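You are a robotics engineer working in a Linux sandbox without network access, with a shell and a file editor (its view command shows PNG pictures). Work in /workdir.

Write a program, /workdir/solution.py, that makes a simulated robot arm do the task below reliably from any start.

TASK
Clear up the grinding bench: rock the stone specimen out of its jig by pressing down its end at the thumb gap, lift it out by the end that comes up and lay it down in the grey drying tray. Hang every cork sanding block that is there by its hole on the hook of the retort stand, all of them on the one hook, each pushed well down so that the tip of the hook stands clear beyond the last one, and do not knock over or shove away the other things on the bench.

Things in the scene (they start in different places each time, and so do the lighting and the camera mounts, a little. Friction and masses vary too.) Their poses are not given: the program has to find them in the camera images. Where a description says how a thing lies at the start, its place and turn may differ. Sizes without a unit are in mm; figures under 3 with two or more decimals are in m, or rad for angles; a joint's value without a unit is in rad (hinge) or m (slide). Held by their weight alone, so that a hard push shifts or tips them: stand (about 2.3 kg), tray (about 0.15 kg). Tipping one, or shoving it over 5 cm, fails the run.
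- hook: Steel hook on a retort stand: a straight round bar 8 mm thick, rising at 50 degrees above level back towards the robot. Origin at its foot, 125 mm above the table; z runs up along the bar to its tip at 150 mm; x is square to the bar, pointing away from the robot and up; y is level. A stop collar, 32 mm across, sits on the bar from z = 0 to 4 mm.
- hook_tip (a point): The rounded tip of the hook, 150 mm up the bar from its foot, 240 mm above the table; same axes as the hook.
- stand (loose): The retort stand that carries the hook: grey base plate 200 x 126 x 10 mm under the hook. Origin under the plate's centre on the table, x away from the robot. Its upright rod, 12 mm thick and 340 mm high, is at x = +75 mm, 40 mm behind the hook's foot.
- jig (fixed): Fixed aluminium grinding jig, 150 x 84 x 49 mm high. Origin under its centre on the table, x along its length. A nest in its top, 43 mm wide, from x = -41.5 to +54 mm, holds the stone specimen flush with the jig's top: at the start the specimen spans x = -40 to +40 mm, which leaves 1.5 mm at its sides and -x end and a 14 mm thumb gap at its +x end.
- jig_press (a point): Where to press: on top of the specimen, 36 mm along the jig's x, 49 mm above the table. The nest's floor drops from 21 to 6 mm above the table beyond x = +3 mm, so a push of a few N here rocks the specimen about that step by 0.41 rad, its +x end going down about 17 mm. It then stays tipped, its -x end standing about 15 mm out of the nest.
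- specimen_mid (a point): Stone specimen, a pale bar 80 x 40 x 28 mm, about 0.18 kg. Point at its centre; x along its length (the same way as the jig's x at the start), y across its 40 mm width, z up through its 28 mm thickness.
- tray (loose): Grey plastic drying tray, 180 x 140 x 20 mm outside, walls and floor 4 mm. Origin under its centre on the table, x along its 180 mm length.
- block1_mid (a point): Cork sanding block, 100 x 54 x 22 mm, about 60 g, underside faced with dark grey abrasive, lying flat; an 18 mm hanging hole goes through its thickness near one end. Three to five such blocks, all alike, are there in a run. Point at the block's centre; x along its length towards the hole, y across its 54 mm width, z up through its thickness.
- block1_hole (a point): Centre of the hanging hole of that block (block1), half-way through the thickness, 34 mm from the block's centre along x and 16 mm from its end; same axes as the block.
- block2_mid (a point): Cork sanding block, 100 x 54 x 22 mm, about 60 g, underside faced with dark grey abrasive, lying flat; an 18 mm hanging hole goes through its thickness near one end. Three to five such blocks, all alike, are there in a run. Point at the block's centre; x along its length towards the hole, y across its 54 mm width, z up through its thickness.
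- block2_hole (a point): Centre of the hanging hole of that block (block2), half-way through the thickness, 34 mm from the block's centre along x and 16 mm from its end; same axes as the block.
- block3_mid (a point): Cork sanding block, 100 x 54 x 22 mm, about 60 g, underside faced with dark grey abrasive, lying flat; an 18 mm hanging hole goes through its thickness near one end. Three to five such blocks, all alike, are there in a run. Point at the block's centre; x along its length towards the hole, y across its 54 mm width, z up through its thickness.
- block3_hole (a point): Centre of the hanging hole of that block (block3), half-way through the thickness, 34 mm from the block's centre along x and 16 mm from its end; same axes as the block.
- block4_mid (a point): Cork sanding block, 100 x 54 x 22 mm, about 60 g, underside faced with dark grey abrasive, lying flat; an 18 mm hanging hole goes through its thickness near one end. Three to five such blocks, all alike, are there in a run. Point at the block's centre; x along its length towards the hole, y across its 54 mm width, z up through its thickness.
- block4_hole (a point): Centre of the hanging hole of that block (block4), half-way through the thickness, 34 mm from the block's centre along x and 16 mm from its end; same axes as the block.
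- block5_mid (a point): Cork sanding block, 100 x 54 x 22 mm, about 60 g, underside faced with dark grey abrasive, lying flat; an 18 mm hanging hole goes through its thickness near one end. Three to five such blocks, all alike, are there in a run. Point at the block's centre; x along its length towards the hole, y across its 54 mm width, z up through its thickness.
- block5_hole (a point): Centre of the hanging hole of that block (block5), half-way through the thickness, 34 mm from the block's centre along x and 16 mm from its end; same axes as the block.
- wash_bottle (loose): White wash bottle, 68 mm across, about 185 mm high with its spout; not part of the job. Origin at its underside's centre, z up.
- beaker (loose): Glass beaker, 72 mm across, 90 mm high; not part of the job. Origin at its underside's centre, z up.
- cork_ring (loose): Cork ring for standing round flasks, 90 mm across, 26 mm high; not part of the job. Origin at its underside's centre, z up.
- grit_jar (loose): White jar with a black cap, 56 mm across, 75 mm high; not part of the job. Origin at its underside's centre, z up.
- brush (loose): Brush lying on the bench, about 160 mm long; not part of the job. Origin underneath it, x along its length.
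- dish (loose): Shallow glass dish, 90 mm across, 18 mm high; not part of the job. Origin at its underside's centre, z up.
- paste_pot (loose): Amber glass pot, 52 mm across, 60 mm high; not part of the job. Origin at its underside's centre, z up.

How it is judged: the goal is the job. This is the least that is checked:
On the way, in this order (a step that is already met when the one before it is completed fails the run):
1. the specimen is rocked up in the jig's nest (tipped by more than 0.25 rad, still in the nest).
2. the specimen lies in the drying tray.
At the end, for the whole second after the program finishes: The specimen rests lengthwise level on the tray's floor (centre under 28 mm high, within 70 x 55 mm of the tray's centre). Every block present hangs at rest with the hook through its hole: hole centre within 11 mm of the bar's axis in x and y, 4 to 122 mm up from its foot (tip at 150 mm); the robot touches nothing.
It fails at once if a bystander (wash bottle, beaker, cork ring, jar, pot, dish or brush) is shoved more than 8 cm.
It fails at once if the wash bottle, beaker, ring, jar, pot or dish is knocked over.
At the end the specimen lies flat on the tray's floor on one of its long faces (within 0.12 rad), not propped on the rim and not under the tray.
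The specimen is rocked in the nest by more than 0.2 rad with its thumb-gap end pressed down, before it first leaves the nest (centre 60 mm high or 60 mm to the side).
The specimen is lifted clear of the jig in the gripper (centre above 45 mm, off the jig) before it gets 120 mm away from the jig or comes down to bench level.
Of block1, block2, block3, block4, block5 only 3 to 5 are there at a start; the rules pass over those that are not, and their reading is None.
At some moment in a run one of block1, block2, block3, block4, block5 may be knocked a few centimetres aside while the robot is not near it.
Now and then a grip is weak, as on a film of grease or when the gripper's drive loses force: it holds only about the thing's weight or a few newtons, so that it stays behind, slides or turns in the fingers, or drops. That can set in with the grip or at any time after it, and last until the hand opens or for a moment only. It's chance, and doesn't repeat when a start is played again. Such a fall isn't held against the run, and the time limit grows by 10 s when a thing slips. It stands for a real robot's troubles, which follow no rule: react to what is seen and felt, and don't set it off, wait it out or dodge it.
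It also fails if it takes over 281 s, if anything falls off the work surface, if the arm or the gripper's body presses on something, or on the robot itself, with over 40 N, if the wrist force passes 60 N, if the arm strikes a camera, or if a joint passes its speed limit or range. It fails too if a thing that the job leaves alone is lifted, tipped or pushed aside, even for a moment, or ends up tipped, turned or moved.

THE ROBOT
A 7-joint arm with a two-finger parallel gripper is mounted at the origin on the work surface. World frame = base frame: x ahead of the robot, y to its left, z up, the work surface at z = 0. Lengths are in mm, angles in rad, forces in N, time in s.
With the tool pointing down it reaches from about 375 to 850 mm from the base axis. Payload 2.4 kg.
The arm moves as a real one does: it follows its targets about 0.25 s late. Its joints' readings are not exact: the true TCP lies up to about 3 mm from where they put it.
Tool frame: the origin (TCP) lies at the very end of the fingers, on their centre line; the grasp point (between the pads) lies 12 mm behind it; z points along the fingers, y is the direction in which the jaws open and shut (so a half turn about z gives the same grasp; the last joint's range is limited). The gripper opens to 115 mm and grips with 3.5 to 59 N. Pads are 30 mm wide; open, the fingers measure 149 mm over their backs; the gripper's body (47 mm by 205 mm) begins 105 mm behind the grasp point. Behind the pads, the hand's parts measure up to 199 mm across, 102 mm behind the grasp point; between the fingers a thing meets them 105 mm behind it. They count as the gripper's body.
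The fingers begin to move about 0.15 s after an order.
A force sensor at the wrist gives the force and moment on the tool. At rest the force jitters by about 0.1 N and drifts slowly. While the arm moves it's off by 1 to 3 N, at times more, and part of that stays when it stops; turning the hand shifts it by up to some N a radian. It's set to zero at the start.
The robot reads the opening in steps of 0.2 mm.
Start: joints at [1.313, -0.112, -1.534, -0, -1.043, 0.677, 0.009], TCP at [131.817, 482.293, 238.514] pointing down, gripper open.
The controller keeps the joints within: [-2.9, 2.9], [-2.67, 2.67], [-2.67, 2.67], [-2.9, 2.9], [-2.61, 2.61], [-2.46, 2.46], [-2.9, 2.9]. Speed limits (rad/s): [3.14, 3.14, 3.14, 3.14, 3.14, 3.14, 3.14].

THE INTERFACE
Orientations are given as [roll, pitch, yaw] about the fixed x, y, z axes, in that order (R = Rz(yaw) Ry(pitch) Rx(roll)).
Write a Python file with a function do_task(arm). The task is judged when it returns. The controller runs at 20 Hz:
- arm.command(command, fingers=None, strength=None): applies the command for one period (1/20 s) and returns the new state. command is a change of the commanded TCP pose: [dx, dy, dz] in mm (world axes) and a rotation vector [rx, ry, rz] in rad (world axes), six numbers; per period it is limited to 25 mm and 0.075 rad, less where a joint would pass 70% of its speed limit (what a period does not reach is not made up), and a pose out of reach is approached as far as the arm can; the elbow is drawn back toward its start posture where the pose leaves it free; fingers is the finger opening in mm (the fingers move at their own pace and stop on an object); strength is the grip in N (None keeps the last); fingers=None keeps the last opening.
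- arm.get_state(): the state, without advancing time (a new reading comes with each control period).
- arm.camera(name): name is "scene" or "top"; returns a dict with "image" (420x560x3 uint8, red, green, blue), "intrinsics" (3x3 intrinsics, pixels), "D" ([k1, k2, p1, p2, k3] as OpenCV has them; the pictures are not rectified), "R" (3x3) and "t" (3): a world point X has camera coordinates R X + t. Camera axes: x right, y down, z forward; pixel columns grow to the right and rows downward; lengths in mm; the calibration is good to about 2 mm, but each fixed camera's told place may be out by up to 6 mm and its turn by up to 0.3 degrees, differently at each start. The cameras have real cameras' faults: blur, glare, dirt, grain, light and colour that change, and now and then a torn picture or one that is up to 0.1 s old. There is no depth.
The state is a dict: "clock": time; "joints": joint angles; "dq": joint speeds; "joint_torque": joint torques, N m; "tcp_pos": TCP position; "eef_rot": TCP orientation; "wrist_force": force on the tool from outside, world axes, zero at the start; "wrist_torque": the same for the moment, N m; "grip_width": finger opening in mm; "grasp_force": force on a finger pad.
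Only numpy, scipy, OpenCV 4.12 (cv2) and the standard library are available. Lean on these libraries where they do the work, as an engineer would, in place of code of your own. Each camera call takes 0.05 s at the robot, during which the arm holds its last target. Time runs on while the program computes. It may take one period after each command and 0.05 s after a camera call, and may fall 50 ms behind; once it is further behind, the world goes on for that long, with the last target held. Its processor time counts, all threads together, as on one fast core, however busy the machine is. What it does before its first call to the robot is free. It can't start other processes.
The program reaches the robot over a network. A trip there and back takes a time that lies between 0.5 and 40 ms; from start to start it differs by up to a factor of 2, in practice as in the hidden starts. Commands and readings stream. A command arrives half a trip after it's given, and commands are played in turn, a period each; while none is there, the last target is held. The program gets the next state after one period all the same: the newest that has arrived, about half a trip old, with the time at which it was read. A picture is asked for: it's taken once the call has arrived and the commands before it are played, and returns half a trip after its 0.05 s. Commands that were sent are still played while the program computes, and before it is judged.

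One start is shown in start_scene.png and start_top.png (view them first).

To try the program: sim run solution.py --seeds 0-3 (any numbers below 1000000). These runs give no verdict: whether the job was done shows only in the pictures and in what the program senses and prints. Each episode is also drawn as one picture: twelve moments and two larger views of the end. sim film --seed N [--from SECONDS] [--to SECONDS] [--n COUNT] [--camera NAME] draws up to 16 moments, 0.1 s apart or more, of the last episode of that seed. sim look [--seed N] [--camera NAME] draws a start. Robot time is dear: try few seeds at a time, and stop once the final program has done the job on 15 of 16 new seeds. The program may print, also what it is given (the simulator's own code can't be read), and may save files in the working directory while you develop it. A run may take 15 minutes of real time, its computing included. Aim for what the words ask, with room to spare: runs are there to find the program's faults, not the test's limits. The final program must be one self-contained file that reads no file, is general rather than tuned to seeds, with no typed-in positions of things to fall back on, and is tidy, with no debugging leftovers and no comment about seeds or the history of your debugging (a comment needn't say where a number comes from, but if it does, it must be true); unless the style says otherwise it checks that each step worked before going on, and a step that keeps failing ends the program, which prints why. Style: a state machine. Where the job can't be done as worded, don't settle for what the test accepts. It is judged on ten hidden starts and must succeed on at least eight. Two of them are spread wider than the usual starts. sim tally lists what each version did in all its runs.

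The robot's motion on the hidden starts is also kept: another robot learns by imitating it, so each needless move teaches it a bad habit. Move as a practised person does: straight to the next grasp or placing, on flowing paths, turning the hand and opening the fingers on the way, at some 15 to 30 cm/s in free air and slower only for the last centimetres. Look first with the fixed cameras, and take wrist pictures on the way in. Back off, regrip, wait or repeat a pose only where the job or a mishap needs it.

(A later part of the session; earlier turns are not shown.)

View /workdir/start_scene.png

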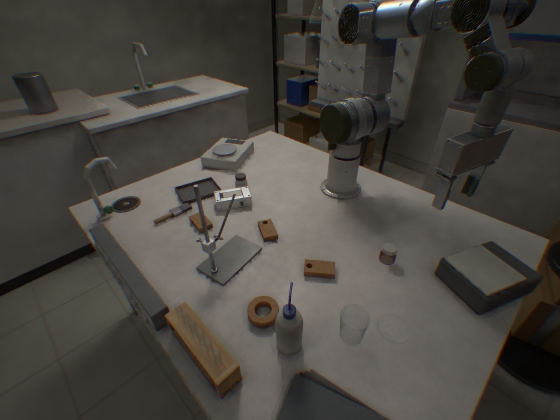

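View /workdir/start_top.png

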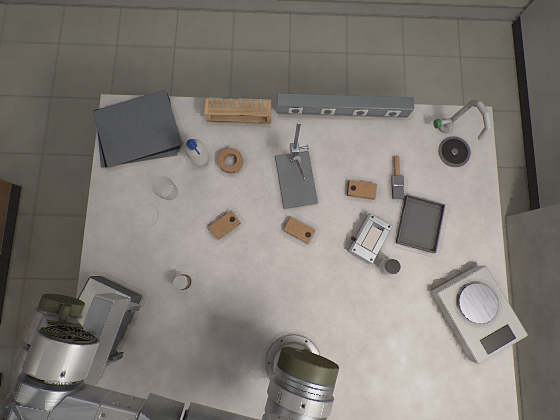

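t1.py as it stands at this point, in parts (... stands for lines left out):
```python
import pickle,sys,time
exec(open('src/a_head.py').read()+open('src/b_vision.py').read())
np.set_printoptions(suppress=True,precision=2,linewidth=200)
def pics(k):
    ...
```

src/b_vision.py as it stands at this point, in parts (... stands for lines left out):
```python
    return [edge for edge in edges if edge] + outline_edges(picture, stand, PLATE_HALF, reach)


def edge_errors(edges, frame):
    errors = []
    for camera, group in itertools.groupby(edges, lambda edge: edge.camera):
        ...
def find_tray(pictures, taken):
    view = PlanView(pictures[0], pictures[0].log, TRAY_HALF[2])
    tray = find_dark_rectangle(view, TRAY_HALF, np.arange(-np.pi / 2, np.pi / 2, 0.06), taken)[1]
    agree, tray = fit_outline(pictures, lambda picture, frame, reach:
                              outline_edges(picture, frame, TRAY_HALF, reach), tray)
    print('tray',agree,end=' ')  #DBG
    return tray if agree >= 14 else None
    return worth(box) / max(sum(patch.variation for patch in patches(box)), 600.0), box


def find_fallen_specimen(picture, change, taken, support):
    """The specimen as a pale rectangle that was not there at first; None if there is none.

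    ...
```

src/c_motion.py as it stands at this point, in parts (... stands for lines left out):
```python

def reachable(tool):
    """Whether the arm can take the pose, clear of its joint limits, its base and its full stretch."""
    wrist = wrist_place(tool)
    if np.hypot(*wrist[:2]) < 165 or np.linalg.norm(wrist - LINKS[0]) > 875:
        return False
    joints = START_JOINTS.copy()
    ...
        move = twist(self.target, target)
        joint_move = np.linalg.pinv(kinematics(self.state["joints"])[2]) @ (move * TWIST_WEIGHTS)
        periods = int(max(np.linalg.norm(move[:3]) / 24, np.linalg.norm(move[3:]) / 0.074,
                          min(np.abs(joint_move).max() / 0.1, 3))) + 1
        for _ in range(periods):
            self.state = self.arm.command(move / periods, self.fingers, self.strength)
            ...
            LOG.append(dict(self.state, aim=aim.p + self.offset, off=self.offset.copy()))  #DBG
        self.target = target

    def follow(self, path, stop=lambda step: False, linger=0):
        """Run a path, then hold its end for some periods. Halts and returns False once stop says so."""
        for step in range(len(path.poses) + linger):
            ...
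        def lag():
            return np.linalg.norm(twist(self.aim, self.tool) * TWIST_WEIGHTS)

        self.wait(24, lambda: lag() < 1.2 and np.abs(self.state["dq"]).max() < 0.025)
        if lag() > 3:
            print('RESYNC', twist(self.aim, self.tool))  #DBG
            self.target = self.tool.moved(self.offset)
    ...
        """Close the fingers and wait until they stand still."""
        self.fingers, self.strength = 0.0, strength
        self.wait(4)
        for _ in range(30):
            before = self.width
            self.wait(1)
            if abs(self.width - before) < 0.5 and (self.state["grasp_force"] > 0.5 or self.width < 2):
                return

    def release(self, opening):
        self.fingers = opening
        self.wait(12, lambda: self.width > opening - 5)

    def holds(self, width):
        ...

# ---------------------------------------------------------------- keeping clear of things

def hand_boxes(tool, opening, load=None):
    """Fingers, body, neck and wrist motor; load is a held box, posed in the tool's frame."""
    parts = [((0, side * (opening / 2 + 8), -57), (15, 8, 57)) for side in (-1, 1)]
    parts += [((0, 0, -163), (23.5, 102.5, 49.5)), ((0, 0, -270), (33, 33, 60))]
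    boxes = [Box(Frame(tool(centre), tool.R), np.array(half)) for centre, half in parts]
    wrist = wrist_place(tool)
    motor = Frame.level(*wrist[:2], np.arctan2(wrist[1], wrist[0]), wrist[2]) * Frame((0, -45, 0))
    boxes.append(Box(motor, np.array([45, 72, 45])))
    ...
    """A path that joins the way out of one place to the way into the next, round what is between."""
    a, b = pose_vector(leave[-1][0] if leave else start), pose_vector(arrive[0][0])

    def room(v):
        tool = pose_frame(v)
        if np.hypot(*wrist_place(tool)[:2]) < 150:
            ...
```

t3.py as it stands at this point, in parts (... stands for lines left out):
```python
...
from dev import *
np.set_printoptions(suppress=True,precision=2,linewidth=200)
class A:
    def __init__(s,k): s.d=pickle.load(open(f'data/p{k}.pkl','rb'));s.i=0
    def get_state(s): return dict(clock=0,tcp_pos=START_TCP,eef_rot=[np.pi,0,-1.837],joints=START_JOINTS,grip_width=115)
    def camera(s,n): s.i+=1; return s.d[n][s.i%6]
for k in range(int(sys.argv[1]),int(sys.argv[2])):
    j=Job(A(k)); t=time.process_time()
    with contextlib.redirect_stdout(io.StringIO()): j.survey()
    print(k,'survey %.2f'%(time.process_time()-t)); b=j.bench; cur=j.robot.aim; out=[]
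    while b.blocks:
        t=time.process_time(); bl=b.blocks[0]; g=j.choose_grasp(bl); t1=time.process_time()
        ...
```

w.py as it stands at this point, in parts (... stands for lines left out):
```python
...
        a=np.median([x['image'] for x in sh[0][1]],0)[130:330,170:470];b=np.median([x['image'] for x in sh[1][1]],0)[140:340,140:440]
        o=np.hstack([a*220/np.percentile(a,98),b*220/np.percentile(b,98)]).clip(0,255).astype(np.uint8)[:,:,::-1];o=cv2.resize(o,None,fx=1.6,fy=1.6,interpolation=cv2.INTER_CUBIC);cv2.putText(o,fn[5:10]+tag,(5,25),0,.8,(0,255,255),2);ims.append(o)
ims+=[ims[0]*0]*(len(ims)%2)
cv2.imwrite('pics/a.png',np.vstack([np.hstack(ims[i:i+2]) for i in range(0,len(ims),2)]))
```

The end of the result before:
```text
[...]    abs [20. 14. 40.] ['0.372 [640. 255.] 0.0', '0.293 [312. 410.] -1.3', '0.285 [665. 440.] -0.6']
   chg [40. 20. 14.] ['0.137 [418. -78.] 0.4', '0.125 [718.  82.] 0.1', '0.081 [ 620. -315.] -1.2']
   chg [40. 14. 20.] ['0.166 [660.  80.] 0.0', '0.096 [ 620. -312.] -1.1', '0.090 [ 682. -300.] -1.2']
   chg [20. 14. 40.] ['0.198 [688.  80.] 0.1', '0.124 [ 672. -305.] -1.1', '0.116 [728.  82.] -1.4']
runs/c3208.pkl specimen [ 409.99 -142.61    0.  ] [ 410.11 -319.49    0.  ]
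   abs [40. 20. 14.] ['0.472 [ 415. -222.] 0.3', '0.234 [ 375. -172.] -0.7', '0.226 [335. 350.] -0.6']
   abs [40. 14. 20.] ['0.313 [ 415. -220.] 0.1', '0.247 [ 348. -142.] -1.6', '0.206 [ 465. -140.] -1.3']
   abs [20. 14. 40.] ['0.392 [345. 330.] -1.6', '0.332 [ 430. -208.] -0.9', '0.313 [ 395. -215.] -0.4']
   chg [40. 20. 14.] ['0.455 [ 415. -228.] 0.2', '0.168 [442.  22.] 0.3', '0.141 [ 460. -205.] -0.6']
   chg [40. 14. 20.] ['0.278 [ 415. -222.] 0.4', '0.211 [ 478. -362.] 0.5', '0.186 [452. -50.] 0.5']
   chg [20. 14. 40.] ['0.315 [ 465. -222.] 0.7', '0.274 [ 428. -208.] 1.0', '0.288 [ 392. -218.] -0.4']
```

```bash
cd /workdir; python3 - <<'E'
from ed import sub
s=open('src/b_vision.py').read()
s=s[:s.index('def find_fallen_specimen')]+'''def find_fallen_specimen(change, hidden):
    """The specimen as a pale rectangle that was not there at first: how clear it is, and the box."""
    found = []
    for order, trust in (([0, 1, 2], 1.0), ([0, 2, 1], 0.95), ([1, 2, 0], 0.65)):
        half = SPECIMEN_HALF[order]
        view = PlanView(change, -change.shade * ~hidden, 2 * half[2], cell=2.5)
        score, frame = find_dark_rectangle(view, half, np.arange(-np.pi / 2, np.pi / 2, 0.07), [])
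        found.append((score * trust, Box(frame.moved(UP * half[2]), half)))
    return max(found, key=lambda pair: pair[0])
'''
open('src/b_vision.py','w').write(s)
sub('src/c_motion.py',
'min(np.abs(joint_move).max() / 0.1, 3)','min(np.abs(joint_move).max() / 0.09, 3)',
('    def follow(self','    def wait('),'''    def follow(self, path, touch=lambda step: False, watch=lambda step: None, linger=0):
        """Run a path, then hold its end for some periods. Returns None, or why it was cut short.

        When touch says so, or on a bump, the arm stops dead; when watch gives a reason, it glides to rest.
        """
        for step in range(len(path.poses) + linger):
            self.step(pose_frame(path.poses[min(step, len(path.poses) - 1)]))
            contact = "touch" if touch(step) else "bump" if np.linalg.norm(self.jolt) > 16 else None
            if contact:
                self.step(self.tool)
                return contact
            reason = watch(step)
            if reason:
                return reason
        return None

    def move(self, waypoints, **options):
        return self.follow(make_path(self.aim, waypoints), **options)

''',
('        self.wait(24, lambda','        if lag() > 3'),'''        still = 0
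        for _ in range(30):
            self.wait(1)
            still = still + 1 if np.abs(self.state["dq"]).max() < 0.025 else 0
            if still >= (1 if lag() < 1.5 else 7):
                break
''','if lag() > 3:','if lag() > 3.5:',
'self.wait(12, lambda: self.width > opening - 5)','self.wait(20, lambda: self.width > opening - 5)',
'''    def room(v):''','''    def room(v):''')
E
cat > src/d_task.py <<'E'


# ---------------------------------------------------------------- what is known of the bench

DROOP = 0.35                # how far a hanging block tips on the hook
Grasp = namedtuple("Grasp", "cost tool width opening")


def way_in(tool):
    """Waypoints from a safe height down to a grasp."""
    near = tool.moved(UP * 28)
    far = near.moved(-80 * tool.R[:, 2])
    above = far.moved(UP * max(SAFE_HEIGHT + 5 - far.p[2], 5))
    return [(above, FREE_SPEED), (far, 200.0), (near, 200.0), (tool, NEAR_SPEED)]


def way_up(tool):
    """Waypoints from a grasp back up to a safe height."""
    return [(tool.moved(UP * 10), 2 * NEAR_SPEED)] + [(frame, FREE_SPEED) for frame, _ in way_in(tool)[-2::-1]]


class Bench:
    """Where the things are, in the cameras' coordinates."""

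    def __init__(self, pictures):
        pairs = find_flat_blocks(pictures)
        sightings = [[picture.camera.project(block.frame(BLOCK_HALF * UP)) for picture, (_, block) in zip(pictures, pair)]
                     for pair in pairs if min(match for match, _ in pair) > 0.88]
        calibrate(pictures, sightings)
        taken = [Box(find_jig(pictures[0])[1], JIG_HALF)] + [pair[0][1] for pair in pairs]
        self.stand = calibrate(pictures, sightings, find_stand(pictures, taken))
        self.tray = self.stand and find_tray(pictures, taken + [Box(self.stand, PLATE_HALF)])
        score, jig = find_jig(pictures[0])
        self.jig = jig if score > 0.12 else None
        self.bottle = find_bottle(pictures[0])
        self.blocks = []
        for pair in pairs:
            clearer = int(pair[1][0] > pair[0][0] + 0.05)
            self.blocks.append(fit_lying(pictures[clearer], pair[clearer][1])[1])
        self.hung = 0
        self.top_look = CORK_UP                # of the last block hung
        self.first_pictures, self.first_blocks = pictures, list(self.blocks)
        self.failed_grasps = []
        self.clutter = None

    def map_clutter(self):
        """Mark whatever else shows on the bench as columns as high as the beaker."""
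        known = [Box(frame.moved(UP * half), half) for frame, half in
                 ((self.stand, PLATE_HALF), (self.tray, TRAY_HALF), (self.jig, JIG_HALF))]
        places = find_clutter(self.first_pictures[0], known + self.blocks + self.screens())
        self.clutter = np.array([(x, y, z, 2.0) for x, y in places for z in (20, 54, 88)]).reshape(-1, 4)

    # ------------------------------------------------------------ the hook

    @property
    def hook(self):
        return self.stand * HOOK_IN_STAND

    def on_hook(self, height, spin=0.0, droop=0.0):
        """The pose of a block whose hole is centred on the bar, that far up it."""
        return self.hook * Frame(UP * height, turn(z=spin) @ turn(y=-droop)) * Frame((-HOLE_X, 0, 0))

    @staticmethod
    def seat(below):
        """How far up the bar a block's hole is when it is pushed down on that many others."""
        return COLLAR_TOP + BLOCK_HALF[2] * (2 * below + 1)

    def rest(self, below):
        """The same once the blocks have been let go and droop."""
        return self.seat(below) + 5 + 1.5 * below

    def hanging(self, hung):
        """Boxes that cover the blocks on the hook, whether they lie square to it or droop."""
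        return [Box(frame, BLOCK_HALF + [0, 4, 0]) for k in range(hung)
                for frame in (self.on_hook(self.seat(k)), self.on_hook(self.rest(k), droop=DROOP))]

    # ------------------------------------------------------------ obstacles

    def obstacles(self, hung=None, blocks=None, jig=True):
        """Balls that cover the known things. The tall ones are drawn a little too big."""
        stand, hook = self.stand, self.hook
        balls = [bar_balls(stand((ROD_X, 0, 0)), stand((ROD_X, 0, ROD_HEIGHT - 4)), 12),
                 bar_balls(stand((ROD_X, 0, 118)), stand((ROD_X, -45, 118)), 28),
                 bar_balls(hook.p, hook(UP * (HOOK_LENGTH - 4)), 9), bar_balls(hook.p, hook.p, 22),
                 grid_balls(stand, PLATE_HALF, 2 * PLATE_HALF[2], 14)]
        rim = self.tray(CORNER_SIGNS[FACE_CORNERS[0]] * (TRAY_HALF - 2) + UP * TRAY_HALF)
        balls += [bar_balls(a, b, 2) for a, b in zip(rim, np.roll(rim, 1, 0))]
        if jig:
            balls += [grid_balls(self.jig, JIG_HALF, JIG_TOP, 14),
                      bar_balls(self.jig((-35, 45, 30)), self.jig((-35, 54, 30)), 7)]
        if self.bottle:
            cap, spout = self.bottle
            balls += [bar_balls(cap - UP * 125, cap - UP * 45, 41), bar_balls(cap, cap + UP * 18, 22),
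                      bar_balls(cap + UP * 28, spout, 14)]
        balls += [grid_balls(box.frame, box.half - 10, 0, 22, 18)
                  for box in self.hanging(self.hung if hung is None else hung)]
        balls += [grid_balls(block.frame, BLOCK_HALF, BLOCK_HALF[2], 14)
                  for block in (self.blocks if blocks is None else blocks)]
        return np.vstack(balls)

    def screens(self):
        """Boxes round the tall things that may hide the bench from a camera."""
        boxes = self.hanging(self.hung) + [
            Box(self.stand * Frame((ROD_X, 0, ROD_HEIGHT / 2)), np.array([6, 6, ROD_HEIGHT / 2])),
            Box(self.stand * Frame((ROD_X - 12, -12, 120)), np.array([32, 32, 16])),
            Box(self.hook * Frame(UP * HOOK_LENGTH / 2), np.array([4, 4, HOOK_LENGTH / 2]))]
        if self.bottle:
            boxes.append(Box(Frame(self.bottle[0] * [1, 1, 0.5]), np.array([30, 30, CAP_HEIGHT / 2])))
        return boxes

    def others(self, block):
        return [other for other in self.blocks if other is not block]

    # ------------------------------------------------------------ grasps and places

    def rate_grasps(self, box, choices, balls):
        """Add the cost of tight room to choices of (cost, tool, width), tried in order of cost."""
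        balls, clutter = (each[np.linalg.norm(each[:, :2] - box.frame.p[:2], axis=1) < reach]
                          for each, reach in ((balls, 400), (self.clutter, 200)))
        # The first outlines near a block are mostly shadows; once it has moved they may be anything.
        wariness = 0.4 if any(box is block for block in self.first_blocks) else 2.5
        grasps = []
        for cost, tool, width in sorted(choices, key=lambda choice: choice[0]):
            if len(grasps) > 3 and cost > min(grasp.cost for grasp in grasps) + 3:
                break
            hand = hand_boxes(tool, width)
            beside, vague = clearance(hand[:2], balls), clearance(hand[:3], clutter)
            slack = min(np.clip(min(beside / 2, max(vague / 2, 6)), 4, 10), (114 - width) / 2)
            passing = [part for frame, _ in way_in(tool)[:3] for part in hand_boxes(frame, width + 2 * slack)]
            room = min(clearance(hand[2:] + passing, balls), beside - slack + 1)
            cost += 1.5 * max(9 - room, 0) + 8 * max(3 - room, 0) + wariness * np.clip(slack + 6 - vague, 0, 16)
            cost += 25 * sum(np.linalg.norm(twist(tool, failed)[:3]) < 9 and abs(tool.R[:, 1] @ failed.R[:, 1]) > 0.9
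                             for failed in self.failed_grasps)
            grasps.append(Grasp(cost, tool, width, width + 2 * slack))
        return sorted(grasps, key=lambda grasp: grasp.cost)

    def hanging_grasps(self, block, hung, others):
        """Grasps across a block that lies flat which leave the hook a way past the hand, the best first."""
        if block.frame.R[2, 2] < np.cos(0.2):
            return []
        bar = bar_balls((HOLE_X, 0, 0), (HOLE_X, 0, HOOK_LENGTH - self.seat(hung)), 6)
        choices = []
        for along, lean, rise in itertools.product((-10, -2, 8, 20, -20, -30, -38),
                                                   (0, 0.1, 0.2, 0.3, 0.4, -0.1, -0.2, -0.3), (0, 7)):
            hold = Frame((along, 0, 5 + rise + 13 * abs(lean) - BLOCK_HALF[2]), turn(y=-lean) @ DOWN)
            if hold.p[2] < 3 and clearance([Box(hold * BODY.frame, BODY.half)], bar) > 6:
                choices.append((0.15 * abs(along + 10) + 30 * abs(lean) + 0.8 * rise, block.frame * hold, 54.0))
        return self.rate_grasps(block, choices, self.obstacles(hung, others))

    def any_grasps(self, box):
        """Grasps on a box that lies any way up, good enough to move it, the best first."""
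        choices = []
        R = box.frame.R
        for jaws in np.flatnonzero(np.abs(R[2]) < 0.6):
            down = R[:, jaws] * R[2, jaws] - UP
            down /= np.linalg.norm(down)
            square = np.column_stack([np.cross(R[:, jaws], down), R[:, jaws], down])
            level = np.argmax(np.abs(square[:, 0] @ R))
            for share, lean in itertools.product((0, 0.4, -0.4, 0.75, -0.75), (0, 0.25, -0.25, 0.5, -0.5, 0.8, -0.8)):
                depth = min(np.abs(down @ R) @ box.half - 5 - 13 * abs(lean), 6)
                p = box.frame.p + R[:, level] * share * box.half[level] + down * depth
                p[2] = max(p[2], 5 + 13 * abs(lean))
                cost = 6 * abs(share) + 12 * abs(lean) + 15 * abs(R[2, jaws]) + 0.04 * box.half[jaws]
                if box.half[jaws] == BLOCK_HALF[2]:
                    cost += 15                 # a block held by its faces cannot be tipped over
                choices.append((cost, Frame(p, square @ turn(y=lean)), 2 * box.half[jaws]))
        return self.rate_grasps(box, choices, self.obstacles(blocks=self.others(box)))

    def sort_blocks(self, tool):
        """Blocks that a filling hook would shut in come first; those hemmed in by others, last."""
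        last = len(self.blocks) - 1

        def rank(block):
            now = self.hanging_grasps(block, 0, self.others(block))[0].cost
            later = self.hanging_grasps(block, last, [])[0].cost
            return now - later + 0.005 * np.linalg.norm(block.frame.p - tool.p)

        self.blocks.sort(key=rank)

    def free_spot(self, near):
        """A place with room all round it for a block and for the hand."""
        balls = np.vstack([self.obstacles(), self.clutter])
        needed = balls[:, 3] + np.where(balls[:, 2] > 100, 150, 90)

        def cost(spot):
            lack = (needed - np.linalg.norm(balls[:, :2] - spot, axis=1)).max()
            return 20 * max(lack, 0) + np.linalg.norm(spot - near[:2]) + 2 * max(400 - np.hypot(*spot), 0)

        return min((radius * np.array([np.cos(heading), np.sin(heading)])
                    for radius in range(340, 660, 30) for heading in np.arange(-0.9, 0.91, 0.075)), key=cost)

    def laying_pose(self, load, places, start):
        """The tool pose that lays a held box, as flat as the hand can tip it, at the best of some frames."""
        normals = [load.frame.R[:, k] for k in range(3) if abs(load.frame.R[1, k]) < 0.7 and load.half[k] <= 20]
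        lean = min((-np.arctan(n[0] / (n[2] + 1e-9)) for n in normals), key=abs, default=0.0)
        leans = [lean] if abs(lean) < 0.85 else [0.75 * np.sign(lean)]
        balls, options = self.obstacles(), []
        for (cost, place), lean in itertools.product(places, leans):
            R = place.R @ turn(y=lean) @ DOWN
            low = np.abs((R @ load.frame.R)[2]) @ load.half
            tool = Frame(place.p + UP * low - R @ load.frame.p, R)
            room = min(clearance(hand_boxes(tool.moved(UP * up), 2 * np.abs(load.frame.R[1]) @ load.half + 16), balls)
                       for up in (0, 50, 100))
            turning = np.linalg.norm((pose_vector(tool) - pose_vector(start))[3:])
            options.append((cost + 2 * max(12 - room, 0) + 3 * turning, tool))
        options.sort(key=lambda option: option[0])
        return next((tool for _, tool in options if reachable(tool) and reachable(tool.moved(UP * 100))), None)


class Offset:
    """Estimates the arm's coordinates less the cameras' from where held blocks are seen to be.

    The unknowns are the offset in x and y, and in height both at the hook and on the bench.
    """

    def __init__(self):
        self.rows = [np.diag([1 / 4, 1 / 4, 1 / 2, 1 / 2])]
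        self.values = [np.zeros(4)]

    def add(self, used, lying, held, seen):
        """A block picked at pose lying, with the offset used, should be at held and is seen at seen.

        The jaws centre it across, but along its length an error of the offset moves it in the hand.
        """
        row = np.column_stack([np.eye(3) - np.outer(held.R[:, 0], lying.R[:, 0]), -held.R[:, 2]])
        miss = held((HOLE_X, 0, 0)) - seen((HOLE_X, 0, 0))
        self.rows.append(row / 1.2)
        self.values.append((miss + row[:, :3] @ used) / 1.2)
        rows, values = np.vstack(self.rows), np.concatenate(self.values)
        estimate = least_squares(lambda v: rows @ v - values, np.zeros(4), loss="soft_l1").x
        print('   est', estimate.round(1), ((rows @ estimate - values)[-3:] * 1.2).round(1))  #DBG
        return np.append(estimate[:2], 0.0)


class Eyes:
    """Looks that keep the knowledge of the bench up to date."""

    def __init__(self, robot, bench):
        self.robot, self.bench = robot, bench

    def hidden(self, but=None):
        """For each camera, the pixels in which a block on the bench may be hidden or mistaken."""
        boxes = self.robot.boxes() + self.bench.screens() + self.bench.others(but)
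        return {camera: silhouette(camera, boxes, 1) for camera in self.robot.cameras.values()}

    def has_moved(self, block, take):
        """Whether a block has left its place, by the camera that sees most of it; take gives a picture."""
        hidden = self.hidden(block)
        shares = {camera: 1 - mask[silhouette(camera, [block])].mean() for camera, mask in hidden.items()}
        camera = max(shares, key=shares.get)
        if shares[camera] < 0.3 or block.look is not CORK_UP:
            print('   blind', np.round(list(shares.values()), 2))  #DBG
            return False
        # A second picture is taken only to rule out a torn one.
        return all(Patch(take(camera.name), block, hidden[camera]).match(block.frame) < 0.7 for _ in range(2))

    def spot_near(self, place, pictures, but=None):
        """A block lying cork side up near a place, other than those known; None if none shows clearly."""
        hidden = self.hidden(but)
        found = [spot_block(picture, place, 130, hidden[picture.camera]) for picture in pictures]
        print('   near', [(round(m, 2), (b.frame.p - place).round(), round(1 - hidden[p.camera][silhouette(p.camera, [b])].mean(), 2)) for (m, b), p in zip(found, pictures)])  #DBG
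        clear = [block for picture, (match, block) in zip(pictures, found)
                 if match > 0.9 and hidden[picture.camera][silhouette(picture.camera, [block])].mean() < 0.25]
        return clear[0] if clear else None

    def follow_blocks(self, pictures):
        """Note the new place of any block that has been knocked aside."""
        by_name = {picture.camera.name: picture for picture in pictures}
        for index, block in enumerate(self.bench.blocks):
            if self.has_moved(block, by_name.get):
                self.bench.blocks[index] = self.spot_near(block.frame.p, pictures, block) or block

    def follow_stand(self, pictures, load=None):
        """Fit the stand anew from what is visible of it, since pushing on the hook makes it creep."""
        robot, bench = self.robot, self.bench
        boxes = hand_boxes(robot.tool, robot.width, load) + bench.hanging(bench.hung)
        edges = []
        for picture in pictures:
            hidden = silhouette(picture.camera, boxes, 2)
            edges += [edge for edge in stand_edges(picture, bench.stand, 3.0)
                      if not hidden[tuple(np.rint(edge.seen[::-1]).astype(int))]]
        if len(edges) >= 12:
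            print('   stand', len(edges), bench.stand.inverse()(fit_edges(edges, bench.stand).p).round(1))  #DBG
            bench.stand = fit_edges(edges, bench.stand)

    def see_load(self, pictures, load):
        """The held block's pose as the cameras see it, its turn in the fingers, and the match in each."""
        tool, behind = self.robot.tool, self.bench.hanging(self.bench.hung) + self.bench.blocks

        def pose(v):
            return (tool * Frame(R=turn(y=v[3])) * load.frame).moved(v[:3])

        v = np.zeros(4)
        for _ in range(5):
            patches = []
            for picture in pictures:
                camera = picture.camera
                hand = silhouette(camera, hand_boxes(tool, self.robot.width)[:3])
                cork = silhouette(camera, behind, 1) & ~silhouette(camera, [Box(pose(v), BLOCK_HALF - 3)])
                patches.append(Patch(picture, load._replace(frame=pose(v)), hand | cork))
            change = fit_box(patches, lambda change: pose(v + change), (5, 5, 5, 0.05), rounds=6)
            v = v + change
            if np.linalg.norm(change * [1, 1, 1, 50]) < 2:
                break
        matches = [patch.match(pose(v)) for patch in patches]
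        print('   load', v.round(2), np.round(matches, 2))  #DBG
        FITS.append((len(SHOTS), pose(v).p, pose(v).R, 0))  #DBG
        return pose(v), v[3], matches

    def see_stack(self, pictures):
        """How far up the bar the hole of the topmost block is; None if no block shows there."""
        bench, arm = self.bench, self.robot.boxes()

        def pose(v):
            return bench.on_hook(*v[:3]).moved(v[3] * bench.hook.R[:, 0])

        def patches(v, look):
            top = Box(pose(v), BLOCK_HALF, look)
            below = [Box(pose(v - [drop, v[1], 0, 0]), BLOCK_HALF + [0, 6, 0]) for drop in np.arange(23, v[0], 23)]
            return [Patch(picture, top, silhouette(picture.camera, arm) | (
                silhouette(picture.camera, below, 1) & ~silhouette(picture.camera, [top]))) for picture in pictures]

        def match(guess):
            return np.mean([patch.match(pose(guess[0])) for patch in patches(*guess)])

        def refined(v, look):
            return v + fit_box(patches(v, look), lambda change: pose(v + change), (5, 0.15, 0.08, 1), 6), look

        guesses = [(np.array([height, spin, DROOP, -1.0]), bench.top_look)
                   for height in np.arange(18.0, HOOK_LENGTH, 9) for spin in (-0.2, 0.0, 0.2)]
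        best = max((refined(*refined(*guess)) for guess in sorted(guesses, key=match)[-2:]), key=match)
        print('   stack', best[0].round(2), [round(p.match(pose(best[0])), 2) for p in patches(*best)], bench.rest(bench.hung - 1))  #DBG
        return best[0][0] if match(best) > 0.55 else None

    def changes(self, pictures):
        bench = self.bench
        return [Change(picture, first, bench.first_blocks) for picture, first in zip(pictures, bench.first_pictures)]

    def see_specimen(self, picture):
        """The specimen, resting on the bench, the tray's floor or the jig; None if it does not show."""
        bench, camera = self.bench, picture.camera
        change = self.changes([picture])[0]
        nest = silhouette(camera, [Box(bench.jig * Frame((6, 0, JIG_TOP)), np.array([48, 21, 0]))])
        change.shade[nest] = picture.shade[nest] - 0.6          # against the dark of the empty nest
        hidden = silhouette(camera, self.robot.boxes() + bench.screens(), 2)
        score, box = find_fallen_specimen(change, hidden)
        print('   specimen', round(score, 2), box.frame.p, box.half)  #DBG
        if score < 0.22:
            return None
        pixel = camera.project(box.frame(UP * box.half))
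        for under, frame, half in ((JIG_TOP, bench.jig, JIG_HALF), (TRAY_FLOOR, bench.tray, TRAY_HALF), (0, None, None)):
            top = camera.on_plane(pixel, under + 2 * box.half[2])
            if frame is None or np.all(np.abs(frame.inverse()(top)[:2]) < half[:2]):
                return box._replace(frame=Frame(top - UP * box.half, box.frame.R))


# ---------------------------------------------------------------- the job

class Failure(Exception):
    """The job cannot go on."""


BLOCK_GRIP, SPECIMEN_GRIP = 45.0, 50.0
LAYING_GRIP = 20.0                            # lets a load slide before it can press too hard
ABOVE_TIP = HOOK_LENGTH + BLOCK_HALF[2]       # a block's hole, up the bar, when the block meets the tip
HIGHEST_REST = 121.0                          # the tip should stand clear beyond the last block
TIPPED = 0.41                                 # the specimen's angle once it is rocked up,
STEP = np.array([3.0, 0.0, 21.0])             # about this edge of the nest's floor
PRESS_SHIFTS = ((0, 0), (-3, 4), (-3, -4), (-6, 8), (-6, -8))
THREAD_SHIFTS = ((0, 0), (0, 0), (4, 0), (-4, 0), (0, 4), (0, -4))


class Job:
    """A state machine: each state is a method that does one step, checks it and returns the next."""

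    def __init__(self, arm):
        self.robot = Robot(arm)
        self.home = self.robot.aim
        self.bench = self.eyes = None
        self.offset = Offset()
        self.way_out = []             # waypoints that lead clear of where the hand is; they open the next move
        self.grasp = None             # the last grasp made
        self.load = None              # the held box, posed in the tool's frame
        self.picked = None            # the held block as it lay, until it has been seen in the hand
        self.spin = 0.0               # the turn about the bar with which it is to be hung
        self.lost_at = None           # where the missing block is to be looked for
        self.specimen = None          # the specimen, if it has come to lie outside the nest
        self.specimen_done = False
        self.misses = self.blocked = 0
        self.jig_height = JIG_TOP     # of the jig's top, as the fingers felt it
        self.mishaps = {}

    def run(self):
        state = self.survey
        while state:
            print(f"{self.robot.state['clock']:6.1f} s  {state.__name__}")
            state = state()

    def mishap(self, what, then, limit=4):
        self.mishaps[what] = self.mishaps.get(what, 0) + 1
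        if self.mishaps[what] > limit:
            raise Failure(f"{what}, {self.mishaps[what]} times")
        print(f"          {what}")
        return then

    def next_step(self):
        if self.bench.blocks:
            return self.pick_block
        return self.check_hook if self.specimen_done else self.rock_specimen

    # ------------------------------------------------------------ moves that the states share

    def route(self, arrive, balls, opening=0.0):
        """The path from here, by the way out, to the end of the waypoints arrive."""
        way_out, self.way_out = self.way_out, []
        return plan_route(self.robot.aim, way_out, arrive, max(opening, self.robot.width), self.load, balls)

    def rise(self):
        """Make straight up the way out."""
        tool = self.robot.aim
        self.way_out = [(tool.moved(UP * 10), 2 * NEAR_SPEED),
                        (tool.moved(UP * max(SAFE_HEIGHT - tool.p[2], 25)), FREE_SPEED)]

    def look_from_here(self):
        if self.way_out:
            self.robot.move(self.way_out)
        self.way_out = []
        self.robot.settle()
        return self.robot.pictures(3)

    def look_from_aside(self):
        """Take the arm out of both cameras' way, to where it stood for the first pictures."""
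        if self.way_out or np.linalg.norm(self.robot.aim.p - self.home.p) > 10:
            self.robot.follow(self.route([(self.home, FREE_SPEED)], self.bench.obstacles()))
        return self.look_from_here()

    def take(self, box, grasp, strength, has_moved=lambda: False):
        """Go to a grasp, opening the fingers on the way, and close them. None, or what went wrong."""
        robot = self.robot
        clear_of_last = len(self.way_out) and 8
        path = self.route(way_in(grasp.tool), self.bench.obstacles(), grasp.opening)

        def watch(step):
            if step == clear_of_last:
                robot.fingers = grasp.opening
            return step == int(path.marks[-3]) and has_moved() and "moved"

        fault = robot.follow(path, lambda step: step > path.marks[-2] + 4 and robot.jolt[2] > 6, watch)
        if fault == "moved":
            return fault
        if not fault:
            robot.grip(strength)
            if robot.holds(grasp.width):
                self.grasp, self.way_out = grasp, way_up(robot.aim)
                self.load = box._replace(frame=robot.tool.inverse() * box.frame)
                return None
            robot.release(grasp.opening)
        self.bench.failed_grasps.append(grasp.tool)
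        self.rise()
        return fault or "empty"

    def carry(self, arrive, balls, touch=lambda path, step: False, linger=0):
        """Carry the load along. Returns None, or why it stopped: "touch", "bump", "lost" or "weak".

        A grip that is felt to give way before the load has left its place is taken afresh.
        """
        robot, start, way_out, strength = self.robot, self.robot.aim, self.way_out, self.robot.strength
        path = self.route(arrive, balls)
        on_support = np.linalg.norm(start.p - self.grasp.tool.p) < 8

        def watch(step):
            if not robot.holds(self.grasp.width):
                return "lost"
            if on_support and np.linalg.norm(robot.aim.p - start.p) < 22 and robot.state["grasp_force"] < 0.3 * strength:
                return "weak"

        outcome = robot.follow(path, lambda step: touch(path, step), watch, linger)
        if outcome == "weak":
            robot.fingers = self.grasp.opening
            robot.step(start)
            robot.release(self.grasp.opening)
            robot.settle()
            robot.grip(strength)
            self.way_out = way_out
        return outcome

    def lay(self, tool, doubt):
        """Lower the load to a pose until it is felt to rest; it may hang up to doubt mm lower than thought."""
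        def touch(path, step):
            if step == int(path.marks[-4]):
                self.robot.strength = LAYING_GRIP
            return step > path.marks[-3] + 6 and self.robot.jolt[2] > 3.5

        return self.carry([(tool.moved(UP * 100), FREE_SPEED), (tool.moved(UP * doubt), 130.0),
                           (tool.moved(UP * 7), NEAR_SPEED), (tool.moved(UP * -7), TOUCH_SPEED)],
                          self.bench.obstacles(jig=self.specimen is not None or self.load.look is not None),
                          touch, linger=6)

    def let_go(self):
        self.robot.release(min(self.grasp.width + 16, 114))
        self.load = None
        self.rise()

    def reachable_grasps(self, grasps):
        for grasp in grasps:
            tools = sorted((grasp.tool, grasp.tool * HALF_TURN), key=lambda tool: (tool.R[:, 0] @ self.bench.hook.R[:, 0]))
            for tool in (grasp.tool, grasp.tool * HALF_TURN):
                if reachable(tool) and reachable(way_in(tool)[0][0]):
                    yield grasp._replace(tool=tool)

    # ------------------------------------------------------------ states: the blocks

    def survey(self):
        bench = self.bench = Bench(self.robot.pictures(3))
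        missing = [name for name in ("stand", "tray", "jig", "blocks") if not getattr(bench, name)]
        if missing:
            return self.mishap(f"the {missing[0]} cannot be found", self.survey)
        print(f"          {len(bench.blocks)} blocks")
        self.eyes = Eyes(self.robot, bench)
        bench.map_clutter()
        bench.sort_blocks(self.robot.tool)
        return self.pick_block

    def hanging_spin(self, hold):
        """The least turn about the bar with which the arm can hang a block held so; None if there is none."""
        bench = self.bench
        for spin in (0.0, 0.15, -0.15, 0.3, -0.3, 0.45, -0.45):
            if all(reachable(bench.on_hook(height, spin) * hold.inverse())
                   for height in (ABOVE_TIP + 22, bench.seat(bench.hung))):
                return spin

    def choose_grasp(self, block):
        """The grasp for a block, and the spin to hang it with; that is None if it must be moved first."""
        bench = self.bench
        direct = None
        for grasp in self.reachable_grasps(bench.hanging_grasps(block, bench.hung, bench.others(block))[:12]):
            spin = self.hanging_spin(grasp.tool.inverse() * block.frame)
            if spin is not None:
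                direct = (grasp, spin)
                break
        if direct and direct[0].cost < 25:
            return direct
        grasp = next(self.reachable_grasps(bench.any_grasps(block)), None)
        return (grasp, None) if grasp and (not direct or grasp.cost + 15 < direct[0].cost) else direct or (None, None)

    def pick_block(self):
        robot, bench = self.robot, self.bench
        for block in bench.blocks:
            grasp, self.spin = self.choose_grasp(block)
            if grasp: print('   grasp', block.frame.p.round(), round(block.frame.yaw, 2), round(grasp.cost, 1), (block.frame.inverse() * grasp.tool).p.round(), pose_vector(grasp.tool)[3:].round(2), round(grasp.opening), self.spin)  #DBG
            if grasp and grasp.cost < 70:
                break
        else:
            raise Failure("there is no room for the hand at the blocks that are left")
        fault = self.take(block, grasp, BLOCK_GRIP, lambda: self.eyes.has_moved(block, robot.picture))
        bench.blocks = bench.others(block)
        if fault:
            self.lost_at = block.frame.p
            return self.mishap("a block has moved" if fault == "moved" else "a grasp failed", self.find_block)
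        self.picked, self.misses = block, 0
        return self.set_block_down if self.spin is None else self.carry_to_hook

    def block_lost(self):
        self.lost_at, self.load = self.robot.tool.p * [1, 1, 0], None
        self.robot.fingers = 74.0
        if self.robot.aim.p[2] < SAFE_HEIGHT - 20:
            self.rise()
        return self.mishap("a block slipped out of the fingers", self.find_block)

    def hanging_tool(self, height):
        shift = self.bench.hook.R[:, :2] @ THREAD_SHIFTS[self.misses % len(THREAD_SHIFTS)]
        return (self.bench.on_hook(height, self.spin) * self.load.frame.inverse()).moved(shift)

    def carry_to_hook(self):
        outcome = self.carry([(self.hanging_tool(ABOVE_TIP + 45), FREE_SPEED), (self.hanging_tool(ABOVE_TIP + 22), 120.0)],
                             self.bench.obstacles())
        if outcome == "lost":
            return self.block_lost()
        if outcome == "weak":
            return self.mishap("the grip gave way", self.carry_to_hook)
        if outcome:
            self.rise()
            return self.mishap("the hand bumped into something", self.set_block_down)
        return self.sight_block

    def sight_block(self):
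        """With the block just off the tip, see how it lies in the hand and where the hook is now."""
        robot, bench, eyes = self.robot, self.bench, self.eyes
        robot.settle()
        for count in (1, 3):
            pictures = robot.pictures(count)
            seen, turned, matches = eyes.see_load(pictures, self.load)
            if min(matches) > 0.6:
                break
        if not robot.holds(self.grasp.width):
            return self.block_lost()
        doubtful = max(matches) < 0.75 or (min(matches) < 0.5 and "a block is hard to see" not in self.mishaps)
        if doubtful:
            return self.mishap("a block is hard to see", self.set_block_down)
        if bench.hung or self.misses:
            eyes.follow_stand(pictures, self.load)
        eyes.follow_blocks(pictures)
        slid = np.linalg.norm(seen.p - robot.tool(self.load.frame.p))
        if self.picked and self.picked.look is CORK_UP and abs(turned) < 0.06 and slid < 11 and min(matches) > 0.8:
            robot.offset = self.offset.add(robot.offset, self.picked.frame, robot.tool * self.load.frame, seen)
        self.picked = None
        self.load = self.load._replace(frame=robot.tool.inverse() * seen)
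        if robot.state["grasp_force"] < 0.3 * robot.strength:
            return self.mishap("the grip gave way", self.set_block_down)
        if abs(turned) > 0.1 or slid > 14:
            bar = bar_balls(*self.load.frame([(HOLE_X, 0, 0), (HOLE_X, 0, HOOK_LENGTH - bench.seat(bench.hung))]), 6)
            self.spin = self.hanging_spin(self.load.frame)
            usable = abs(turned) < 0.3 and self.spin is not None and clearance([BODY], bar) > 3
            return self.mishap("a block has turned in the fingers", self.carry_to_hook if usable else self.set_block_down)
        return self.thread_block

    def thread_block(self):
        """Slide the block down the bar until it is felt to rest on the others, and let it go."""
        robot, bench = self.robot, self.bench
        seat, axis = bench.seat(bench.hung), bench.hook.R[:, 2]

        def height():
            return (bench.hook.inverse() * robot.tool * self.load.frame)((HOLE_X, 0, 0))[2]

        def slipped(_):
            return not robot.holds(self.grasp.width) and "lost"

        path = make_path(robot.aim, [(self.hanging_tool(stop), speed) for stop, speed in (
            (ABOVE_TIP + 6, 60.0), (ABOVE_TIP - 8, 25.0), (seat + 14, 130.0), (seat + 4, 40.0), (seat - 6, 11.0))])
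        outcome = robot.follow(path, lambda step: robot.jolt @ axis > (
            7 if path.marks[1] + 4 < step < path.marks[2] + 6 else 3), slipped, linger=6)
        if outcome in ("touch", "bump") and height() > ABOVE_TIP - 14:
            self.misses += 1
            robot.move([(self.hanging_tool(ABOVE_TIP + 22), 80.0)])
            return self.mishap("the hole missed the hook", self.set_block_down if self.misses == 2 else self.sight_block, 8)
        if outcome in ("touch", "bump") and height() > seat + 6:
            before = robot.forces[0]
            outcome = robot.move([(self.hanging_tool(seat - 4), 14.0)], linger=6, watch=slipped,
                                 touch=lambda _: (robot.force - before) @ axis > (10 if height() > seat + 5 else 4))
        reached = height()
        print('   seat', outcome, round(reached - seat, 1))  #DBG
        robot.fingers = 74.0
        robot.step(robot.aim.moved(axis * 1.5))
        robot.release(74.0)
        bench.top_look, self.load = self.load.look, None
        self.way_out = [(robot.aim.moved(axis * max(55.0, ABOVE_TIP - 20 - reached)), 200.0)]
        if outcome == "touch" and abs(reached - seat) < 7:
            bench.hung += 1
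            return self.next_step()
        self.lost_at = bench.hook(UP * HOOK_LENGTH) * [1, 1, 0]
        return self.mishap("a block was not felt to seat", self.find_fallen_block)

    def set_block_down(self):
        """Lay a block that cannot be hung as it is held on a free part of the bench."""
        robot, bench = self.robot, self.bench
        spot = bench.free_spot(robot.tool.p)
        places = [(0.0, Frame.level(*spot, yaw)) for yaw in np.arange(8) * np.pi / 4]
        tool = bench.laying_pose(self.load, places, robot.aim)
        if tool is None:
            raise Failure("there is nowhere to lay a block down")
        outcome = self.lay(tool, doubt=20 if self.picked and self.spin is None else 65)
        if outcome == "lost":
            return self.block_lost()
        if outcome == "weak":
            return self.mishap("the grip gave way", self.set_block_down)
        self.let_go()
        self.lost_at = np.append(spot, 0)
        return self.mishap("a block has been laid down for a new grasp", self.find_block, 6)

    def find_block(self):
        """Look for the missing block from where the hand is."""
        block = self.eyes.spot_near(self.lost_at, self.look_from_here())
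        if block is None:
            return self.find_fallen_block
        self.bench.blocks.insert(0, block)
        return self.pick_block

    def find_fallen_block(self):
        """Look for the missing block with the arm out of the way: on the bench any way up, or on the hook."""
        bench, eyes = self.bench, self.eyes
        bench.hung += 1                         # for all that is known, it may be there
        pictures = self.look_from_aside()
        eyes.follow_stand(pictures)
        eyes.follow_blocks(pictures)
        match, block = find_fallen_block(eyes.changes(pictures), eyes.hidden(), self.lost_at * [1, 1, 0])
        print('   fallen', round(match, 2), block.frame.p.round(), block.frame.R[2].round(2), block.look is CORK_UP)  #DBG
        height = eyes.see_stack(pictures) if match < 0.8 else None
        if height and height > bench.rest(bench.hung - 1) - 11:
            return self.push_blocks_down if height > bench.rest(bench.hung - 1) + 9 else self.next_step()
        bench.hung -= 1
        if match < 0.45:
            return self.mishap("a block cannot be found", self.find_fallen_block, 2)
        bench.blocks.insert(0, block)
        return self.pick_block

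    def push_blocks_down(self):
        """Push the topmost block down with a finger on either side of the bar."""
        robot, bench = self.robot, self.bench
        axis, face = bench.hook.R[:, 2], max(bench.seat(bench.hung - 1) + BLOCK_HALF[2], 48)

        def fingers_at(height):
            return bench.hook * Frame((-6, 0, height), DOWN)

        path = self.route([(fingers_at(HOOK_LENGTH + 50), FREE_SPEED), (fingers_at(HOOK_LENGTH + 18), 100.0),
                           (fingers_at(face + 8), 30.0), (fingers_at(face - 3), 11.0)], bench.obstacles())

        def close(step):
            if step > 12:
                robot.fingers = 22.0

        robot.follow(path, lambda step: step > path.marks[-3] and robot.jolt @ axis > 6, close, linger=5)
        self.way_out = [(fingers_at(HOOK_LENGTH + 35), 150.0)]
        return self.mishap("the blocks had to be pushed down", self.next_step(), 3)

    # ------------------------------------------------------------ states: the specimen

    def rock_specimen(self):
        """Press with the outer edge of the closed fingertips, along the arc that the specimen's end makes."""
        robot, bench = self.robot, self.bench
        jig = bench.jig * Frame((*PRESS_SHIFTS[self.blocked % len(PRESS_SHIFTS)], 0))
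        balls = bench.obstacles(jig=False)

        def edge_at(x, z):
            return jig * Frame((x, 0, z), turn(y=lean) @ DOWN) * Frame((15, 0, 0)) * flip

        for lean, flip in itertools.product((0.42, 0.34, 0.26, 0.18, 0.1, 0.0), (Frame(), HALF_TURN)):
            if all(reachable(tool) and clearance(hand_boxes(tool, 0), balls) > 8
                   for tool in (edge_at(41, 35), edge_at(33, SAFE_HEIGHT))):
                break
        else:
            raise Failure("there is no room for the hand at the jig")
        clear_of_last = make_path(robot.aim, self.way_out).marks[-1] + 5 if self.way_out else 0
        path = self.route([(edge_at(33, SAFE_HEIGHT), FREE_SPEED), (edge_at(32, JIG_TOP + 11), 160.0),
                           (edge_at(33, JIG_TOP), 22.0), (edge_at(40, 37), 22.0), (edge_at(42, 28), 13.0)],
                          bench.obstacles())

        def close(step):
            if step >= clear_of_last:
                robot.fingers = 0.0

        outcome = robot.follow(path, lambda step: step > path.marks[-4] + 5 and robot.jolt[2] > 4, close, linger=5)
        edges = bench.jig.inverse()(robot.tool([(-15, 0, 0), (15, 0, 0)]))
        above_rocked = ((edges - STEP) @ turn(y=TIPPED)[:, 2] - 2 * SPECIMEN_HALF[2]).min() / np.cos(TIPPED)
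        print('   press', lean, outcome, edges.round(1).tolist(), round(above_rocked, 1))  #DBG
        if outcome and abs(above_rocked) < 5:
            self.blocked, self.jig_height = 0, JIG_TOP + np.clip(above_rocked, -2.5, 2.5)
            self.way_out = [(robot.aim.moved(UP * 32), 120.0)]
            return self.lift_specimen
        self.rise()
        if outcome and above_rocked > 0 and self.blocked < 3 + ("the specimen slipped" not in self.mishaps):
            self.blocked += 1
            return self.mishap("the fingers missed the nest", self.rock_specimen, 8)
        self.blocked = 0
        return self.mishap("the specimen was not felt to rock", self.find_specimen, 3)

    def lift_specimen(self):
        """Grip the raised end across its width, the fingertips just over the jig."""
        robot, bench = self.robot, self.bench
        flip = Frame() if robot.aim.R[:, 1] @ bench.jig.R[:, 1] > 0 else HALF_TURN

        def over_end(height):
            return bench.jig * Frame((-14, 0, self.jig_height + height), DOWN) * flip

        opens_at = 7 if robot.aim.p[2] < JIG_TOP else 0
        path = make_path(robot.aim, self.way_out + [(over_end(32), 150.0), (over_end(9), 80.0), (over_end(1.5), 20.0)])

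        def open_fingers(step):
            if step == opens_at:
                robot.fingers = 62.0

        if robot.follow(path, lambda step: step > path.marks[-3] + 4 and robot.jolt[2] > 4, open_fingers, linger=2):
            robot.step(robot.aim.moved(UP * 2))
        if robot.tool.p[2] < JIG_TOP + 8:
            robot.grip(SPECIMEN_GRIP)
        print('   grip', round(robot.width, 1), robot.jolt.round(1), (bench.jig.inverse() * robot.tool).p.round(1))  #DBG
        if not robot.holds(2 * SPECIMEN_HALF[1]):
            self.rise()
            return self.mishap("the specimen's end was not gripped", self.rock_specimen)
        tipped = bench.jig * Frame(STEP, turn(y=TIPPED)) * Frame((-STEP[0], 0, SPECIMEN_HALF[2]))
        self.load = Box(robot.tool.inverse() * tipped.moved(UP * (self.jig_height - JIG_TOP)), SPECIMEN_HALF)
        tool = robot.aim
        self.grasp, self.specimen = Grasp(0.0, tool, 2 * SPECIMEN_HALF[1], 56.0), None
        self.way_out = [(tool.moved(UP * 20), NEAR_SPEED), (tool.moved(UP * 50), 100.0), (tool.moved(UP * 95), FREE_SPEED)]
        return self.lay_specimen

    def lay_specimen(self):
        robot, bench = self.robot, self.bench
        places = [(0.1 * np.hypot(x, y), bench.tray * Frame.level(x, y, yaw, TRAY_FLOOR))
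                  for x, y, yaw in itertools.product((0, -25, 25), (0, -12, 12), np.arange(4) * np.pi / 2)]
        tool = bench.laying_pose(self.load, places, robot.aim)
        if tool is None:
            raise Failure("there is no room for the hand at the tray")
        outcome = self.lay(tool, doubt=18)
        print('   lay', outcome, (robot.tool.p - tool.p).round(1), round(robot.width, 1))  #DBG
        if outcome == "weak":
            return self.mishap("the grip gave way", self.lay_specimen)
        if outcome == "lost" and self.specimen is None and np.linalg.norm(robot.tool.p - self.grasp.tool.p) < 30:
            self.load = None
            self.way_out = [(robot.aim.moved(UP * 15), 100.0)]
            robot.release(62.0)
            return self.mishap("the specimen slipped back into the nest", self.lift_specimen)
        level = np.abs((tool * self.load.frame).R[2, np.argmax(self.load.half)]) < 0.1
        felt_flat = outcome == "touch" and level and np.linalg.norm(robot.tool.p - tool.p) < 6
        if outcome in ("touch", "bump"):
            robot.step(robot.aim.moved(UP))
        self.let_go()
        if felt_flat and self.specimen is None:
            self.specimen_done = True
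            return self.check_hook
        return self.mishap("the specimen slipped" if outcome == "lost" else "the specimen needs a look", self.find_specimen)

    def find_specimen(self):
        bench = self.bench
        pictures = self.look_from_aside()
        agree, tray = fit_outline(pictures, tray_edges, bench.tray)
        bench.tray = tray if agree >= 14 else bench.tray
        box = self.eyes.see_specimen(pictures[0])
        if box is None:
            return self.mishap("the specimen does not show outside the nest", self.rock_specimen, 2)
        in_jig = bench.jig.inverse() * box.frame
        if np.all(np.abs(in_jig.p[:2]) < [22, 11]) and abs(in_jig.R[1, 0]) < 0.15:
            return self.rock_specimen
        corners = (bench.tray.inverse() * box.frame)(CORNER_SIGNS * box.half)
        if box.half[0] == SPECIMEN_HALF[0] and np.all(np.abs(corners[:, :2]) < TRAY_HALF[:2] - 6):
            self.specimen_done = True
            return self.check_hook
        self.specimen = box
        return self.pick_specimen

    def pick_specimen(self):
        grasp = next(self.reachable_grasps(self.bench.any_grasps(self.specimen)), None)
        if grasp: print('   grasp', round(grasp.cost, 1), grasp.width, (self.specimen.frame.inverse() * grasp.tool).p.round(), pose_vector(grasp.tool)[3:].round(2))  #DBG
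        if grasp is None or grasp.cost > 120:
            raise Failure("there is no room for the hand where the specimen fell")
        if self.take(self.specimen, grasp, SPECIMEN_GRIP):
            return self.mishap("a grasp failed", self.find_specimen)
        return self.lay_specimen

    # ------------------------------------------------------------ states: the end

    def check_hook(self):
        """Lift the hand clear and see that the blocks are all on the hook, and well down."""
        bench, eyes = self.bench, self.eyes
        pictures = self.look_from_here()
        eyes.follow_stand(pictures)
        height, expected = eyes.see_stack(pictures), bench.rest(bench.hung - 1)
        if height is None or not expected - 13 < height < HIGHEST_REST + 3:
            height = eyes.see_stack(self.look_from_aside())
        if height is None:
            raise Failure("all was felt to go well, but the blocks cannot be made out on the hook")
        if height < expected - 13:
            bench.hung -= 1
            self.lost_at = bench.hook(UP * HOOK_LENGTH)
            return self.mishap("a block is missing from the hook", self.find_fallen_block, 2)
        if height > HIGHEST_REST + 3:
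            return self.push_blocks_down
        print(f"Done: {bench.hung} blocks hang on the hook, the last {height:.0f} mm up; the specimen is in the tray.")
        return None


LOG, SHOTS, FITS = [], [], []  #DBG
def do_task(arm):
    job = Job(arm)
    try:
        if 'INJECT' in globals(): INJECT(job)  #DBG
        job.run()
    except Failure as failure:
        print(f"Stopped: {failure}.")
    finally:  #DBG
        import pickle, os  #DBG
        b = job.bench  #DBG
        name = 'runs/r%d_%d.pkl' % tuple(np.abs(job.robot.cameras['top'].told_centre[:2] * 10)); print(name)  #DBG
        pickle.dump(dict(log=LOG, shots=SHOTS, fits=FITS, hung=b.hung, cams=[(c.P, c.centre) for c in job.robot.cameras.values()], fr={k: (getattr(b, k).p, getattr(b, k).R) for k in ('stand', 'jig', 'tray')}), open(name, 'wb'))  #DBG
E
python3 - <<'E'
from ed import sub
sub('src/d_task.py','''            tools = sorted((grasp.tool, grasp.tool * HALF_TURN), key=lambda tool: (tool.R[:, 0] @ self.bench.hook.R[:, 0]))
''','',
'''        leans = [lean] if abs(lean) < 0.85 else [0.75 * np.sign(lean)]
''','''        if abs(lean) > 0.85:
            lean = 0.75 * np.sign(lean)            # far enough for it to fall the rest of the way
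''','for (cost, place), lean in itertools.product(places, leans):','for cost, place in places:')
sub('src/b_vision.py','''    agree, tray = fit_outline(pictures, lambda picture, frame, reach:
                              outline_edges(picture, frame, TRAY_HALF, reach), tray)''','''    agree, tray = fit_outline(pictures, tray_edges, tray)''',
'def edge_errors','''def tray_edges(picture, tray, reach):
    return outline_edges(picture, tray, TRAY_HALF, reach)


def edge_errors''')
sub('src/c_motion.py',('def hand_boxes','    wrist = wrist_place(tool)\n    motor'),'''BODY = Box(Frame((0, 0, -163)), np.array([23.5, 102.5, 49.5]))       # in the tool's frame
NECK = Box(Frame((0, 0, -270)), np.array([33.0, 33.0, 60.0]))


def hand_boxes(tool, opening, load=None):
    """Fingers, body, neck and wrist motor; load is a held box, posed in the tool's frame."""
    fingers = [Box(Frame((0, side * (opening / 2 + 8), -57)), np.array([15, 8, 57])) for side in (-1, 1)]
    boxes = [Box(tool * part.frame, part.half) for part in fingers + [BODY, NECK]]
''')
E
sh build.sh
cat > t3.py <<'E'
import pickle,time,sys,io,contextlib
from dev import *
np.set_printoptions(suppress=True,precision=2,linewidth=200)
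class A:
    def __init__(s,k): s.d=pickle.load(open(f'data/p{k}.pkl','rb'));s.i=0
    def get_state(s): return dict(clock=0,tcp_pos=START_TCP,eef_rot=[np.pi,0,-1.837],joints=START_JOINTS,grip_width=115)
    def camera(s,n): s.i+=1; return s.d[n][s.i%6]
if __name__=='__main__':
 ims=[]
 for k in range(int(sys.argv[1]),int(sys.argv[2])):
    j=Job(A(k)); t=time.process_time(); f=io.StringIO()
    with contextlib.redirect_stdout(f): j.survey()
    b=j.bench; print(k,'survey %.2f'%(time.process_time()-t),len(b.blocks),[x for x in f.getvalue().split() if x[:2]=='1:'],end=' '); cur=j.robot.aim
    im=j.robot.arm.d['top'][0]['image'][:,:,::-1].copy();c=j.robot.cameras['top']
    for p in c.project(b.clutter[::3,:3]).round().astype(int):
        if 0<=p[0]<560: im[p[1],p[0]]=(0,0,255)
    cv2.circle(im,tuple(c.project(np.append(b.free_spot(b.hook.p),0)).astype(int)),15,(0,255,0))
    ims.append(cv2.resize(im[90:330,100:500],None,fx=1.2,fy=1.2))
    while b.blocks:
        bl=b.blocks[0]; g,j.spin=j.choose_grasp(bl); f=io.StringIO()
        with contextlib.redirect_stdout(f):
            plan_route(cur,[],way_in(g.tool),g.opening,None,b.obstacles())
            b.blocks.pop(0); j.load=Box(g.tool.inverse()*bl.frame,BLOCK_HALF)
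            plan_route(g.tool,way_up(g.tool),[(j.hanging_tool(ABOVE_TIP+45),1e2)],54,j.load,b.obstacles())
        h=b.seat(b.hung); cur=j.hanging_tool(h+max(55,ABOVE_TIP-20-h)); b.hung+=1
        w=f.getvalue().split();print('| %.0f o%.0f r%s,%s'%(g.cost,g.opening,w[1],w[5]),end=' ')
    print()
 cv2.imwrite('pics/a.png',np.vstack([np.hstack(ims[i:i+4]) for i in range(0,min(24,len(ims)),4)]))
E
export OMP_NUM_THREADS=1 OPENBLAS_NUM_THREADS=1; python3 t3.py 0 48
```

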